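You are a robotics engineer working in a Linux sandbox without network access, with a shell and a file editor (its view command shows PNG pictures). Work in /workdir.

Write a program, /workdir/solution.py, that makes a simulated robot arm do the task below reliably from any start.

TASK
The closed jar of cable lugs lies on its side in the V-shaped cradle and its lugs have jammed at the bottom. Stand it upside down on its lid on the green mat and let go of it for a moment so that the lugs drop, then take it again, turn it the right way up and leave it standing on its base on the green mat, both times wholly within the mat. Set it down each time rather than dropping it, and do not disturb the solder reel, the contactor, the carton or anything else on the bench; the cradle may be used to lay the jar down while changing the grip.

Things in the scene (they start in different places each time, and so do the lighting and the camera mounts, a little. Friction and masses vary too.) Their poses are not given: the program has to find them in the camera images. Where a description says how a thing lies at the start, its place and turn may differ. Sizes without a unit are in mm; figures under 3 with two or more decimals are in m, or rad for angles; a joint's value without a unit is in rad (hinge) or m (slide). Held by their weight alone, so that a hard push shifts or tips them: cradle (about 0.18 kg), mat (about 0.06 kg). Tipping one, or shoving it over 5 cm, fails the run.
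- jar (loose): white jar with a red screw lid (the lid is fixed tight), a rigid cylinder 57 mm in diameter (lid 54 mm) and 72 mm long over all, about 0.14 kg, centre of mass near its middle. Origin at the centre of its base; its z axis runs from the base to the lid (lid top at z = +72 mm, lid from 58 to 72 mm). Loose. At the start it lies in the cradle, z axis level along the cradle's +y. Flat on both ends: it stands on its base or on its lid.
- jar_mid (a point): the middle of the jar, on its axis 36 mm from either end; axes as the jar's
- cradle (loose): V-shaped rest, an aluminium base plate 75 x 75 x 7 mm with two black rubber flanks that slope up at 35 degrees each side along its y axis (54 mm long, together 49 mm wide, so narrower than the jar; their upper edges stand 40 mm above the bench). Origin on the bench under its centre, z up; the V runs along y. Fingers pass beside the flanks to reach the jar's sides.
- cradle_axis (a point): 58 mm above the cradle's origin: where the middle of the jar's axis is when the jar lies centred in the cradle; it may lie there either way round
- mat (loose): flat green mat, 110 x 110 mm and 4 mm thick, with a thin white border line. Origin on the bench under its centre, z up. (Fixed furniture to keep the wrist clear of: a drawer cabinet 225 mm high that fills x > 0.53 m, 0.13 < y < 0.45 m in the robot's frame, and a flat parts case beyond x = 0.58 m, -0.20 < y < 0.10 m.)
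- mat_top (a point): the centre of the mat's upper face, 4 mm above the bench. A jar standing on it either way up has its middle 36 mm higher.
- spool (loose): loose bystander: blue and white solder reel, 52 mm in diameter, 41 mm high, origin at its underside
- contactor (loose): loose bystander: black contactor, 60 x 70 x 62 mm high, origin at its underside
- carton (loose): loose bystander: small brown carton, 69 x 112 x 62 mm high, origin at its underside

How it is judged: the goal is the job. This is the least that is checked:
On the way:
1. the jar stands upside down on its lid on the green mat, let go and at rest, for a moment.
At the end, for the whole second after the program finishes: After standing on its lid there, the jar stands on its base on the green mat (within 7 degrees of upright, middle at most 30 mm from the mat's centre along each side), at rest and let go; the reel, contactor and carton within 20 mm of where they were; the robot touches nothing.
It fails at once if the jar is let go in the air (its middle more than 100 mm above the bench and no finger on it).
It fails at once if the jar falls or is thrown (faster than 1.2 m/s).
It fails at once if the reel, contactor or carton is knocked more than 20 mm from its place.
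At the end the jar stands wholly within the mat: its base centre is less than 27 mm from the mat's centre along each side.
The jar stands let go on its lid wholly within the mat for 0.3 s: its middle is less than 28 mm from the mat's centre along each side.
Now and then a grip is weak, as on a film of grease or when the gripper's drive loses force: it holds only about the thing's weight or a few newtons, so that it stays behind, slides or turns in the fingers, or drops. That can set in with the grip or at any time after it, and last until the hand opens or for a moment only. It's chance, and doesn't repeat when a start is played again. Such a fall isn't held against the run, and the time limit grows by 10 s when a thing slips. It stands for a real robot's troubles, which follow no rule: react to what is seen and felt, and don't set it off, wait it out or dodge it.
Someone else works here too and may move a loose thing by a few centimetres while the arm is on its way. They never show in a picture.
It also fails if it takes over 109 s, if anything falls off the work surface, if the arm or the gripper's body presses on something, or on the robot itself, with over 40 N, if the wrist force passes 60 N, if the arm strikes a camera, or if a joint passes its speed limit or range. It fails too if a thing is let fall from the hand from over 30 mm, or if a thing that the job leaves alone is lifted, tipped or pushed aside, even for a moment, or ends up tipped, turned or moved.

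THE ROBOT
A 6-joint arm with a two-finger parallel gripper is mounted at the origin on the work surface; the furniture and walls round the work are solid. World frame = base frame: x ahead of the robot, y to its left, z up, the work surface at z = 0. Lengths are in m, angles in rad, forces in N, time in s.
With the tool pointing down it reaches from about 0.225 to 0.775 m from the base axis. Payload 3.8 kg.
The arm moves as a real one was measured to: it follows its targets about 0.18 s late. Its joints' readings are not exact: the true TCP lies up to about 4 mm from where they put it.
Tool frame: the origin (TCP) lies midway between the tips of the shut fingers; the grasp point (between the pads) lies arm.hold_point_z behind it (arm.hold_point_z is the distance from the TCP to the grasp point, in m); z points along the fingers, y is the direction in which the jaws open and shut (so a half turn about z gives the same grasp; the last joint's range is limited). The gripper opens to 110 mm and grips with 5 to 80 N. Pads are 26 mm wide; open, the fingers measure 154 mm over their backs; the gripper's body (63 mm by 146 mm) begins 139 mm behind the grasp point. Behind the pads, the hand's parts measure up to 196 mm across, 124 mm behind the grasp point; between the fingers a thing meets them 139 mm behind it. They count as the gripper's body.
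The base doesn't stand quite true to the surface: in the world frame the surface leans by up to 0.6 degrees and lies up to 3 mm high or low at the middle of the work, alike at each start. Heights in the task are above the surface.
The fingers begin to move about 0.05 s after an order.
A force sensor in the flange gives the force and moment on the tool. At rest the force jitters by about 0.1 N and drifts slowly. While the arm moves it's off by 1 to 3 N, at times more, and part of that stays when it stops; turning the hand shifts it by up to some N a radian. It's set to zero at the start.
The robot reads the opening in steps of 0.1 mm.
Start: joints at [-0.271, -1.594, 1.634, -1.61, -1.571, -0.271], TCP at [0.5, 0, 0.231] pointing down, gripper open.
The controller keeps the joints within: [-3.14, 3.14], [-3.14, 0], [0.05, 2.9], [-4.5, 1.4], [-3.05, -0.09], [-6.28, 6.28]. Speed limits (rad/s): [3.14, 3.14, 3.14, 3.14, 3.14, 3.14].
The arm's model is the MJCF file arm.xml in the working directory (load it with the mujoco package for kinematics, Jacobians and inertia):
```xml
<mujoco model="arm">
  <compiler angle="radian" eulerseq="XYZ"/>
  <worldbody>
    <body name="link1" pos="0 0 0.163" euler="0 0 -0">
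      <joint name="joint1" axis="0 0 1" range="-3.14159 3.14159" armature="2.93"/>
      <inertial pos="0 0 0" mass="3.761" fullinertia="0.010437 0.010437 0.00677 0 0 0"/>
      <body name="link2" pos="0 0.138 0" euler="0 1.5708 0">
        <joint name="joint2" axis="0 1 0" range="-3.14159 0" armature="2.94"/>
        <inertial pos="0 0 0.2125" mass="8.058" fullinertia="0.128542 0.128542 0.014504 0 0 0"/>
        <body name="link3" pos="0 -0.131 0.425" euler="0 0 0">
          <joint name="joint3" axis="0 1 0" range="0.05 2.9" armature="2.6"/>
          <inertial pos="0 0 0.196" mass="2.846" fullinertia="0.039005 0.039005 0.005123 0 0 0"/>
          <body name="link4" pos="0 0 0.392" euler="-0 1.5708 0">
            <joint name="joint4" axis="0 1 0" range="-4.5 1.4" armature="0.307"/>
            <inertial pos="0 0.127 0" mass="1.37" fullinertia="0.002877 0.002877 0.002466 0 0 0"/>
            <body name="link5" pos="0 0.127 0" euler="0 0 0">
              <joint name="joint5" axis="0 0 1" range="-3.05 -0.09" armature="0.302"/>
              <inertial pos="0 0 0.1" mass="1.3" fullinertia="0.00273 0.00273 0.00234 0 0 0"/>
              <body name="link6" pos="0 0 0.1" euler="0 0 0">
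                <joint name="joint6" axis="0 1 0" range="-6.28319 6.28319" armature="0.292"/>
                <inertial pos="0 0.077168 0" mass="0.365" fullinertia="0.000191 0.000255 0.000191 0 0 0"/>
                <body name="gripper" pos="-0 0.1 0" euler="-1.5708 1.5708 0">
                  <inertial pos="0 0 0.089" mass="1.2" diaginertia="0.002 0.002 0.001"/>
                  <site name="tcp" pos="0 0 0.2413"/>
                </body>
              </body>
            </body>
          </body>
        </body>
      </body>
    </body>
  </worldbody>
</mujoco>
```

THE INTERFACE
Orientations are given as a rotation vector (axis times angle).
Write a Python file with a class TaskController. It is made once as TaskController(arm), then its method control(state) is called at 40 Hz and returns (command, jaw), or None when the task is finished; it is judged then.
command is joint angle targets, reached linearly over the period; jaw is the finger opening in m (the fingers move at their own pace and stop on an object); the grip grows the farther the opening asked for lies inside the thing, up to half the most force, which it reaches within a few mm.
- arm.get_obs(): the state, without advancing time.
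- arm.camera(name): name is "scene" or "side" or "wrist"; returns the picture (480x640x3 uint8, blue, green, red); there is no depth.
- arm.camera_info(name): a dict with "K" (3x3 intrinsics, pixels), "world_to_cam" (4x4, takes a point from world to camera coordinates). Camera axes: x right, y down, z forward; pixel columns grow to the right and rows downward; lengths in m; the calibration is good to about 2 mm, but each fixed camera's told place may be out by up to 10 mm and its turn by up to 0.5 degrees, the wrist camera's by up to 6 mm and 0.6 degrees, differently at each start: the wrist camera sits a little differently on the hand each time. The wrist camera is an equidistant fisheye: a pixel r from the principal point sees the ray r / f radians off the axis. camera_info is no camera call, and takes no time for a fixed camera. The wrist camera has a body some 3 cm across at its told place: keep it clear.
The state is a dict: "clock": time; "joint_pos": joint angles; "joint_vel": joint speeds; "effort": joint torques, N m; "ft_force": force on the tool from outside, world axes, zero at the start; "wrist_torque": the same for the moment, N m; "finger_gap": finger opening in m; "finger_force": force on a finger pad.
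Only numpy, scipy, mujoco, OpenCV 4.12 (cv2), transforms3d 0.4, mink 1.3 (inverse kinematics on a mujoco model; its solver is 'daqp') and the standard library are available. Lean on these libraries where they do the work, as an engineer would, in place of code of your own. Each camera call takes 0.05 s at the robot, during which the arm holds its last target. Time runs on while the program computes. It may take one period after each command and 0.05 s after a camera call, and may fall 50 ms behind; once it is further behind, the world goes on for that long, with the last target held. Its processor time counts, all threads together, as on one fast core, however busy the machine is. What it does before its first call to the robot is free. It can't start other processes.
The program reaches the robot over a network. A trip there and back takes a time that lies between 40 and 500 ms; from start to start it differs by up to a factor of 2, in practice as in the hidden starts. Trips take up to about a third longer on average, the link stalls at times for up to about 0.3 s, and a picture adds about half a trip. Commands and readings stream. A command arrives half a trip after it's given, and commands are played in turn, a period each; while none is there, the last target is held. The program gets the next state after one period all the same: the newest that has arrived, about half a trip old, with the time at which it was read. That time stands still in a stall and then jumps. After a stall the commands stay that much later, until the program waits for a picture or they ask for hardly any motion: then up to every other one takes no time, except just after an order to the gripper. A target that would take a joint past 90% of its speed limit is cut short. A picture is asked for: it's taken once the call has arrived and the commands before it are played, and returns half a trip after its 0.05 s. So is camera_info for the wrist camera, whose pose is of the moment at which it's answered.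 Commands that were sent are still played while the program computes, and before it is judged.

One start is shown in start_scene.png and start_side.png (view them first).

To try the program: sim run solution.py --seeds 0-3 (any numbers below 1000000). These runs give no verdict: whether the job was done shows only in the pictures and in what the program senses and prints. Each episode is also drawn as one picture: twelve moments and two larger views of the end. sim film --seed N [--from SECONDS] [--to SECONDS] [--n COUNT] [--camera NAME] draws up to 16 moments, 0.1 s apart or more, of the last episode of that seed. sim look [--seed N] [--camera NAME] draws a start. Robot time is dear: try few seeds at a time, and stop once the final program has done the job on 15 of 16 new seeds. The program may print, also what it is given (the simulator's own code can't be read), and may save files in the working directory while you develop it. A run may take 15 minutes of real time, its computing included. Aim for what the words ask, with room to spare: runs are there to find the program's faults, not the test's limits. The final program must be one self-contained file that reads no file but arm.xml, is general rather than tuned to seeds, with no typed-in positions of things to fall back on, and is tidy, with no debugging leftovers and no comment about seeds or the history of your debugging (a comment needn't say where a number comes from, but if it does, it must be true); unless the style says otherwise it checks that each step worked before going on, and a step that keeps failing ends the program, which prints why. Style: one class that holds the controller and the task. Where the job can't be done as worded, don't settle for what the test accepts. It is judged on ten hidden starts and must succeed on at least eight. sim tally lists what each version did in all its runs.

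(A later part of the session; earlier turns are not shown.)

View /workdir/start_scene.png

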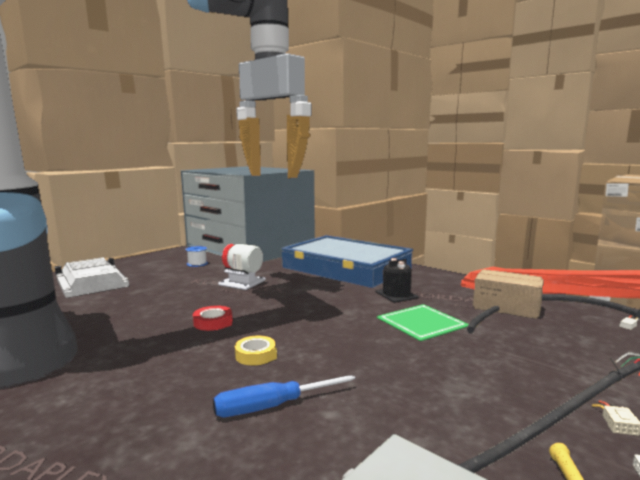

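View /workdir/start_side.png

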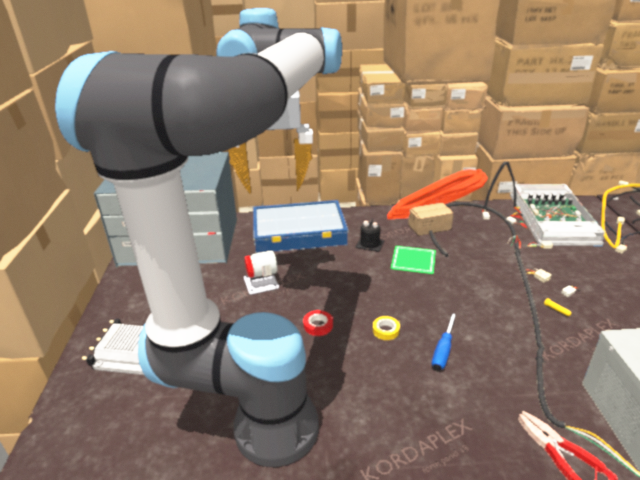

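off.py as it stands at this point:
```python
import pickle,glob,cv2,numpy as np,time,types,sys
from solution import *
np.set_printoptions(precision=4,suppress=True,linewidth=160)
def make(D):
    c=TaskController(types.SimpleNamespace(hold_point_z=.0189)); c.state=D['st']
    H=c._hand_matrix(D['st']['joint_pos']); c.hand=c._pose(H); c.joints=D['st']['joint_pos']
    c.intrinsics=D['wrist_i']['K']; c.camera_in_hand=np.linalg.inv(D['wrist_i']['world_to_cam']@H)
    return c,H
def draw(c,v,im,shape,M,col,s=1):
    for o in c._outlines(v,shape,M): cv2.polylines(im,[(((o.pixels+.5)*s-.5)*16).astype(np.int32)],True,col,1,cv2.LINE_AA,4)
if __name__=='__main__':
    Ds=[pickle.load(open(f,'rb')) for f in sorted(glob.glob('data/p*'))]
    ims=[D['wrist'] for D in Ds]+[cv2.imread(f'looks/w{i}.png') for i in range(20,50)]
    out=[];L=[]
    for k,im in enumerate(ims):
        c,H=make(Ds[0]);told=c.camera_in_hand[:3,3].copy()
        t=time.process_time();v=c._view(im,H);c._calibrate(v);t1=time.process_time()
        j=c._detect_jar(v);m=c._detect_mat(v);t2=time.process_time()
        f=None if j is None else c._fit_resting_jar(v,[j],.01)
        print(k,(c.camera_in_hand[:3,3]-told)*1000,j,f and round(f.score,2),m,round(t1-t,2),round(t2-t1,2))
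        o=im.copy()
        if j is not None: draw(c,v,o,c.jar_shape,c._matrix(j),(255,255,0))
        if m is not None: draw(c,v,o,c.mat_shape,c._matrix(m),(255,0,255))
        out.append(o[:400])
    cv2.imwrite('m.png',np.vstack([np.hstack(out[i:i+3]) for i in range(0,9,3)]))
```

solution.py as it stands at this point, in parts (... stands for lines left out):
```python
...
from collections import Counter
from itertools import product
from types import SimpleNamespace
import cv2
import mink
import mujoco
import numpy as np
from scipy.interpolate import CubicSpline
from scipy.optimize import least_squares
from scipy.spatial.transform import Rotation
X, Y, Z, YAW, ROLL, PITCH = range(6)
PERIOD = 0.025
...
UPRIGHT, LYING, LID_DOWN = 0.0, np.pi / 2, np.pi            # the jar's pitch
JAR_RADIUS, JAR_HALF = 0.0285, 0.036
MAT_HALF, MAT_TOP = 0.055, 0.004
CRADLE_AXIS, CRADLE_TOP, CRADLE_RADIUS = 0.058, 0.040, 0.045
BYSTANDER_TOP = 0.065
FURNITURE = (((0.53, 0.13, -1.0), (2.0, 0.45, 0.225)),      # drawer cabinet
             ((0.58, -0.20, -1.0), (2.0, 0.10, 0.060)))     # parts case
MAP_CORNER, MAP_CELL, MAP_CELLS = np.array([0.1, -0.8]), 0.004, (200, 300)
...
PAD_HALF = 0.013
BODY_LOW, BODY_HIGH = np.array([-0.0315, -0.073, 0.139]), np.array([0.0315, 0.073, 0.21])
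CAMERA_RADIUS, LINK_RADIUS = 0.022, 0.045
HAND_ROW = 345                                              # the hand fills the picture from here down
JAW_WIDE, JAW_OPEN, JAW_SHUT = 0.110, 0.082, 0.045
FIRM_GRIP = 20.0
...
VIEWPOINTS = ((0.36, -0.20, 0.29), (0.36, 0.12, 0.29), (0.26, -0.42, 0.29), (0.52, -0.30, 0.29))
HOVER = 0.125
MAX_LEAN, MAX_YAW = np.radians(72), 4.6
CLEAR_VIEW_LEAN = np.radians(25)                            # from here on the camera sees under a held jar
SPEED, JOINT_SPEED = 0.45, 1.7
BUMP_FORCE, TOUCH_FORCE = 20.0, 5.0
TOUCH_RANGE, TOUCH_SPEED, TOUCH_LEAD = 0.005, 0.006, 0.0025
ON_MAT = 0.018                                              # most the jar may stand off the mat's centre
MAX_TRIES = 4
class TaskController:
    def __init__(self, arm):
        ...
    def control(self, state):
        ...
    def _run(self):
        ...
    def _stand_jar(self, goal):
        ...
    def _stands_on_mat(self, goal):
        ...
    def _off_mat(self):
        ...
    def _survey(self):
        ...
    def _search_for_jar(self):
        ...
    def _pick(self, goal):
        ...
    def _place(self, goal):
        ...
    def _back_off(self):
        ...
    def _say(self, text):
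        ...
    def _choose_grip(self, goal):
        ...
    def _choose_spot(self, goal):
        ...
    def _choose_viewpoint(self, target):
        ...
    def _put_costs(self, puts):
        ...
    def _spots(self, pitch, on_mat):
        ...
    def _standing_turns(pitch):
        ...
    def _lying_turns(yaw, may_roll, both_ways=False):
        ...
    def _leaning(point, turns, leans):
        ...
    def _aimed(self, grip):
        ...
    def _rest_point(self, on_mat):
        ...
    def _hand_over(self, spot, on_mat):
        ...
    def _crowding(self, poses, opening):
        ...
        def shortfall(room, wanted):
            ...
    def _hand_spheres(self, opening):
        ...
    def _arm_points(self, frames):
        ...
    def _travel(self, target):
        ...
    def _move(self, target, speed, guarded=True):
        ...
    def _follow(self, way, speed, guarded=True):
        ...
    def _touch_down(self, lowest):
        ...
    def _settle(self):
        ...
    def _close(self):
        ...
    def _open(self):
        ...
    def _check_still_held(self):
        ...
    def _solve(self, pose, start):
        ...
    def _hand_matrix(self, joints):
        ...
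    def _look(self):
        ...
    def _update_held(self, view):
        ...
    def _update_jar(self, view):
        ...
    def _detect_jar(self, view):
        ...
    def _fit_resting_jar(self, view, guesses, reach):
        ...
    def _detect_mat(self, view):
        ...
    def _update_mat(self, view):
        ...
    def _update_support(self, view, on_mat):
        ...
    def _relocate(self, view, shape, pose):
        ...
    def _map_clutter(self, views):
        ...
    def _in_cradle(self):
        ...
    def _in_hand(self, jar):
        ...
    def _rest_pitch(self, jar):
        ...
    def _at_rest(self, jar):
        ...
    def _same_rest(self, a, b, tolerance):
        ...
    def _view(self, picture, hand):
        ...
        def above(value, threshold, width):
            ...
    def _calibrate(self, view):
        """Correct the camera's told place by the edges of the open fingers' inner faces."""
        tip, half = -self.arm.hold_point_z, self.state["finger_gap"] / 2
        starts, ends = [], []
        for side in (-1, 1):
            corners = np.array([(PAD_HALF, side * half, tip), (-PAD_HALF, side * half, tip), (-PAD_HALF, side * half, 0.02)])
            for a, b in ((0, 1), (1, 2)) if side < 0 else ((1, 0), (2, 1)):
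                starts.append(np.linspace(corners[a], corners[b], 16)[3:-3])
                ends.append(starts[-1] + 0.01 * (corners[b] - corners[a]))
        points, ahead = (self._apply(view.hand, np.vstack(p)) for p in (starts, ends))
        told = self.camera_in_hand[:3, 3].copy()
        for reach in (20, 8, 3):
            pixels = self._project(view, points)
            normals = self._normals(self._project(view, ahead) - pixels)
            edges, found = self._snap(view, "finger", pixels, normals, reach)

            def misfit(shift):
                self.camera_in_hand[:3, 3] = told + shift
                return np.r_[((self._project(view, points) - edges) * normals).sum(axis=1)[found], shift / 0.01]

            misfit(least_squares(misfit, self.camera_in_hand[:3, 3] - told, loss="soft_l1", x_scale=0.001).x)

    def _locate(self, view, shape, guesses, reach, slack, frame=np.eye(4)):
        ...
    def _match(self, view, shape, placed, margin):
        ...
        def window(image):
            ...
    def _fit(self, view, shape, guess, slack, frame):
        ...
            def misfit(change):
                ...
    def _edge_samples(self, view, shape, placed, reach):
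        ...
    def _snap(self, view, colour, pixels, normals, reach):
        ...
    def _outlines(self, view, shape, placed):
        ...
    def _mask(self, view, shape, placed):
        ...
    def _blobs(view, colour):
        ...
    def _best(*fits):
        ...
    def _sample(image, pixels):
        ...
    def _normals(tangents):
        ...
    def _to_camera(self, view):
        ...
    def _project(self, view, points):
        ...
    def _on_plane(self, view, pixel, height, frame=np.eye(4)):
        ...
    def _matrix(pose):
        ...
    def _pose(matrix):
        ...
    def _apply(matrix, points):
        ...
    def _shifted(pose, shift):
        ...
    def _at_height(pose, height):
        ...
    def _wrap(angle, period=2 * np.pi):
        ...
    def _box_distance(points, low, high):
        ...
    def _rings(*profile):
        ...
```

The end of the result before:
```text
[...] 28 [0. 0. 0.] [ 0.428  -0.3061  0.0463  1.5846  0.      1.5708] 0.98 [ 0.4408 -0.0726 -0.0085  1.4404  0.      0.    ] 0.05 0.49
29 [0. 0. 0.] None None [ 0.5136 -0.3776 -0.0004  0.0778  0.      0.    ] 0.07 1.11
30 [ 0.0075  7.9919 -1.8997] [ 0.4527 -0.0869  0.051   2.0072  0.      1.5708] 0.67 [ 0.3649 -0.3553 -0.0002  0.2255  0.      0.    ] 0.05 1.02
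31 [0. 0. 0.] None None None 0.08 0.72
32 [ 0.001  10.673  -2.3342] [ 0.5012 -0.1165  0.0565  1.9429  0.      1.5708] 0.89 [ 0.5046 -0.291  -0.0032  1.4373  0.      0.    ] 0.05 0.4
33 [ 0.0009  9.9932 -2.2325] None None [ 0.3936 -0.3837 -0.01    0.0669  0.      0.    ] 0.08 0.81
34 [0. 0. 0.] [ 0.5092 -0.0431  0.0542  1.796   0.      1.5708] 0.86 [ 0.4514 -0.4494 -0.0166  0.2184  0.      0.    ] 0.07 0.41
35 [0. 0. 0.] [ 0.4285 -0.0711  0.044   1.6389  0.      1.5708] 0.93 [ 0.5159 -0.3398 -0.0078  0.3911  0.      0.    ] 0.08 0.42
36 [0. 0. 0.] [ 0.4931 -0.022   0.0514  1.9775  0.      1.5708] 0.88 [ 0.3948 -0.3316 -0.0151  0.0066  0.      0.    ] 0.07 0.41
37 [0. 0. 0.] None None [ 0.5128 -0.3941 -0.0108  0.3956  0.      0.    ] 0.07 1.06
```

```bash
cd /workdir; sed -i 's/((0, 1), (1, 2)) if side < 0/((0, 1), (1, 2)) if side > 0/' solution.py; export OMP_NUM_THREADS=1 OPENBLAS_NUM_THREADS=1; python off.py
```

View /workdir/m.png

```text
0 [4.0682 1.1419 0.7226] [0.4966 0.0055 0.0549 1.9748 0.     1.5708] 0.89 [ 0.4535 -0.3013 -0.0042  1.204   0.      0.    ] 0.03 0.4
1 [ 2.2926 -4.0846 -0.646 ] [ 0.5677 -0.3295  0.0492  2.0876  0.      1.5708] 0.84 [ 0.5024  0.0549 -0.0018 -0.0751  0.      0.    ] 0.03 0.77
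2 [-0.1862 -0.1797 -2.5921] [ 0.4857 -0.3654  0.0483  1.711   0.      1.5708] 0.95 [ 0.4771  0.0212 -0.0018  1.2933  0.      0.    ] 0.02 0.5
3 [ 3.241   1.3128 -1.3194] [ 0.5185 -0.0322  0.0543  1.6339  0.      1.5708] 0.9 [ 0.4081 -0.2276 -0.0002  0.1823  0.      0.    ] 0.02 0.41
4 [-4.6294  1.4397  1.5839] [ 0.4791 -0.4647  0.0445  1.7192  0.      1.5708] 1.01 [ 0.4801 -0.0985 -0.0042  1.1977  0.      0.    ] 0.03 0.51
5 [ 0.3822  1.734  -4.6939] None None [ 0.4452 -0.1048 -0.0049 -0.0394  0.      0.    ] 0.02 0.78
6 [-1.6249  0.1888  3.795 ] [ 0.4381 -0.0483  0.0516  1.7702  0.      1.5708] 0.95 [ 0.5854 -0.3186 -0.0104  1.3117  0.      0.    ] 0.02 0.41
7 [ 0.4386 -1.2995 -1.6734] [ 0.4566 -0.2967  0.0514  1.5745  0.      1.5708] 0.94 [ 0.4906 -0.0161 -0.0023  0.2561  0.      0.    ] 0.03 0.49
8 [ 0.0417  0.1291 -2.3037] None None [ 0.4807 -0.0137 -0.0025  0.3855  0.      0.    ] 0.02 1.18
9 [-2.1591  0.7532 -2.1902] [ 0.4645 -0.1237  0.0503  1.2671  0.      1.5708] 0.92 [ 0.5143 -0.3391 -0.0057  1.2551  0.      0.    ] 0.02 0.43
10 [1.3988 1.05   2.0572] [ 0.4841 -0.2595  0.0528  2.0634  0.      1.5708] 0.94 [ 0.5164 -0.1078 -0.0044  0.2682  0.      0.    ] 0.03 0.43
11 [ 1.8171  0.7599 -4.7346] [ 0.4165 -0.1294  0.046   1.4741  0.      1.5708] 0.96 [ 0.5386 -0.3068 -0.0046  1.337   0.      0.    ] 0.03 0.35
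12 [-5.2749 -4.7218  1.4289] [ 0.4987 -0.3652  0.0498  2.249   0.      1.5708] 0.96 [ 0.4175 -0.1629 -0.0063  1.2403  0.      0.    ] 0.03 0.43
13 [ 1.9989 -4.1456 -0.4512] None None [ 0.3356 -0.4038 -0.0001  0.2279  0.      0.    ] 0.03 0.71
14 [ 4.7084 -1.8081 -1.189 ] [ 0.4984 -0.0915  0.054   1.9316  0.      1.5708] 0.88 [ 0.3937 -0.4278 -0.0095  1.2954  0.      0.    ] 0.03 0.4
15 [-0.9295  4.1679  1.8842] None None [ 0.4205 -0.1778 -0.0047  1.3271  0.      0.    ] 0.05 0.82
16 [-3.5734 -2.3134  2.3171] None None [ 0.5095 -0.4534 -0.0111  0.3512  0.      0.    ] 0.06 1.12
17 [ 2.9981  0.5696 -2.5904] [ 0.4919 -0.1647  0.0527  1.6586  0.      1.5708] 0.91 [ 0.555  -0.4403 -0.0107  1.479   0.      0.    ] 0.08 0.43
18 [ 2.4212 -0.3133  2.2776] None None [ 0.4876 -0.3438 -0.0121  1.2501  0.      0.    ] 0.05 0.99
19 [-3.0801  4.8859 -1.0403] [ 0.5281 -0.2834  0.0546  2.2479  0.      1.5708] 0.96 [ 0.4765 -0.1232 -0.0043  1.2996  0.      0.    ] 0.12 0.48
20 [-0.6031 -1.2647 -2.7666] [ 0.4494 -0.2619  0.0507  1.4589  0.      1.5708] 0.95 [ 0.5051  0.0251 -0.0025  0.1213  0.      0.    ] 0.06 0.46
21 [-5.8838 -0.2835  0.314 ] [ 0.5559 -0.2668  0.0514  1.7714  0.      1.5708] 0.92 [ 0.5188  0.0322 -0.002   0.0211  0.      0.    ] 0.08 0.45
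22 [ 3.3902 -1.8508 -0.757 ] [ 0.4537 -0.0249  0.0526  1.8756  0.      1.5708] 0.87 [ 0.4416 -0.2931 -0.0063  0.3149  0.      0.    ] 0.06 0.51
23 [3.1361 0.916  4.0055] [ 0.4836 -0.46    0.0445  2.4515  0.      1.5708] 0.93 [ 0.4208 -0.1546 -0.0064  0.3254  0.      0.    ] 0.08 0.49
24 [-1.6362  2.1201  2.349 ] [ 0.4329 -0.0155  0.051   1.8668  0.      1.5708] 0.94 [ 0.4604 -0.3286 -0.0118  0.295   0.      0.    ] 0.07 0.44
25 [ 0.6548 -1.242   3.7333] [ 0.3491 -0.3924  0.0443  3.7183  0.      1.5708] 0.71 [ 0.4603 -0.157  -0.0053  1.2171  0.      0.    ] 0.1 0.86
26 [ 2.8462  0.903  -2.138 ] [0.486  0.0155 0.0586 2.5215 0.     1.5708] 0.85 [ 0.4944 -0.2548 -0.0074 -0.0132  0.      0.    ] 0.06 1.07
27 [-2.2534  2.5421 -0.5093] [ 0.4472 -0.2699  0.054   1.7453  0.      1.5708] 0.95 [ 0.485   0.0602 -0.0031  1.3507  0.      0.    ] 0.13 0.44
28 [ 0.7264 -4.2891  4.4754] [ 0.4286 -0.3107  0.0504  1.5835  0.      1.5708] 0.97 [ 0.4416 -0.0769 -0.0038  1.4404  0.      0.    ] 0.1 0.49
29 [-2.6279  0.3084 -4.6748] None None [ 0.5109 -0.3777 -0.0056  0.0782  0.      0.    ] 0.2 1.07
30 [ -8.217    3.6931 -24.2732] [ 0.4448 -0.0909  0.0295  2.0077  0.      1.5708] 0.67 [ 0.3633 -0.3388 -0.      0.2244  0.      0.    ] 0.11 1.07
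31 [-4.7018  0.0982 -1.6953] None None None 0.21 0.73
32 [ 1.143  -3.6591 -3.9814] [ 0.5023 -0.1308  0.0548  1.9431  0.      1.5708] 0.89 [ 0.5057 -0.3055 -0.0051  1.4374  0.      0.    ] 0.18 0.42
33 [2.7311 0.002  1.8303] None None [ 0.3965 -0.3934 -0.0055  0.0663  0.      0.    ] 0.17 0.87
34 [-4.5481 -0.6123 -0.9392] [ 0.5046 -0.0437  0.0534  1.7959  0.      1.5708] 0.86 [ 0.4468 -0.4502 -0.0178  0.2182  0.      0.    ] 0.14 0.42
35 [-2.5444 -0.0935  3.1639] [ 0.4257 -0.0713  0.0466  1.6403  0.      1.5708] 0.93 [ 0.5134 -0.3398 -0.0045  0.3911  0.      0.    ] 0.15 0.41
36 [-6.1283 -3.6457  1.3441] [ 0.487  -0.0256  0.0529  1.9786  0.      1.5708] 0.88 [ 0.3889 -0.3348 -0.0128  0.0076  0.      0.    ] 0.09 0.41
37 [-2.7045  2.0023 -0.9041] None None [ 0.5101 -0.3921 -0.0117  0.3953  0.      0.    ] 0.14 1.09
```

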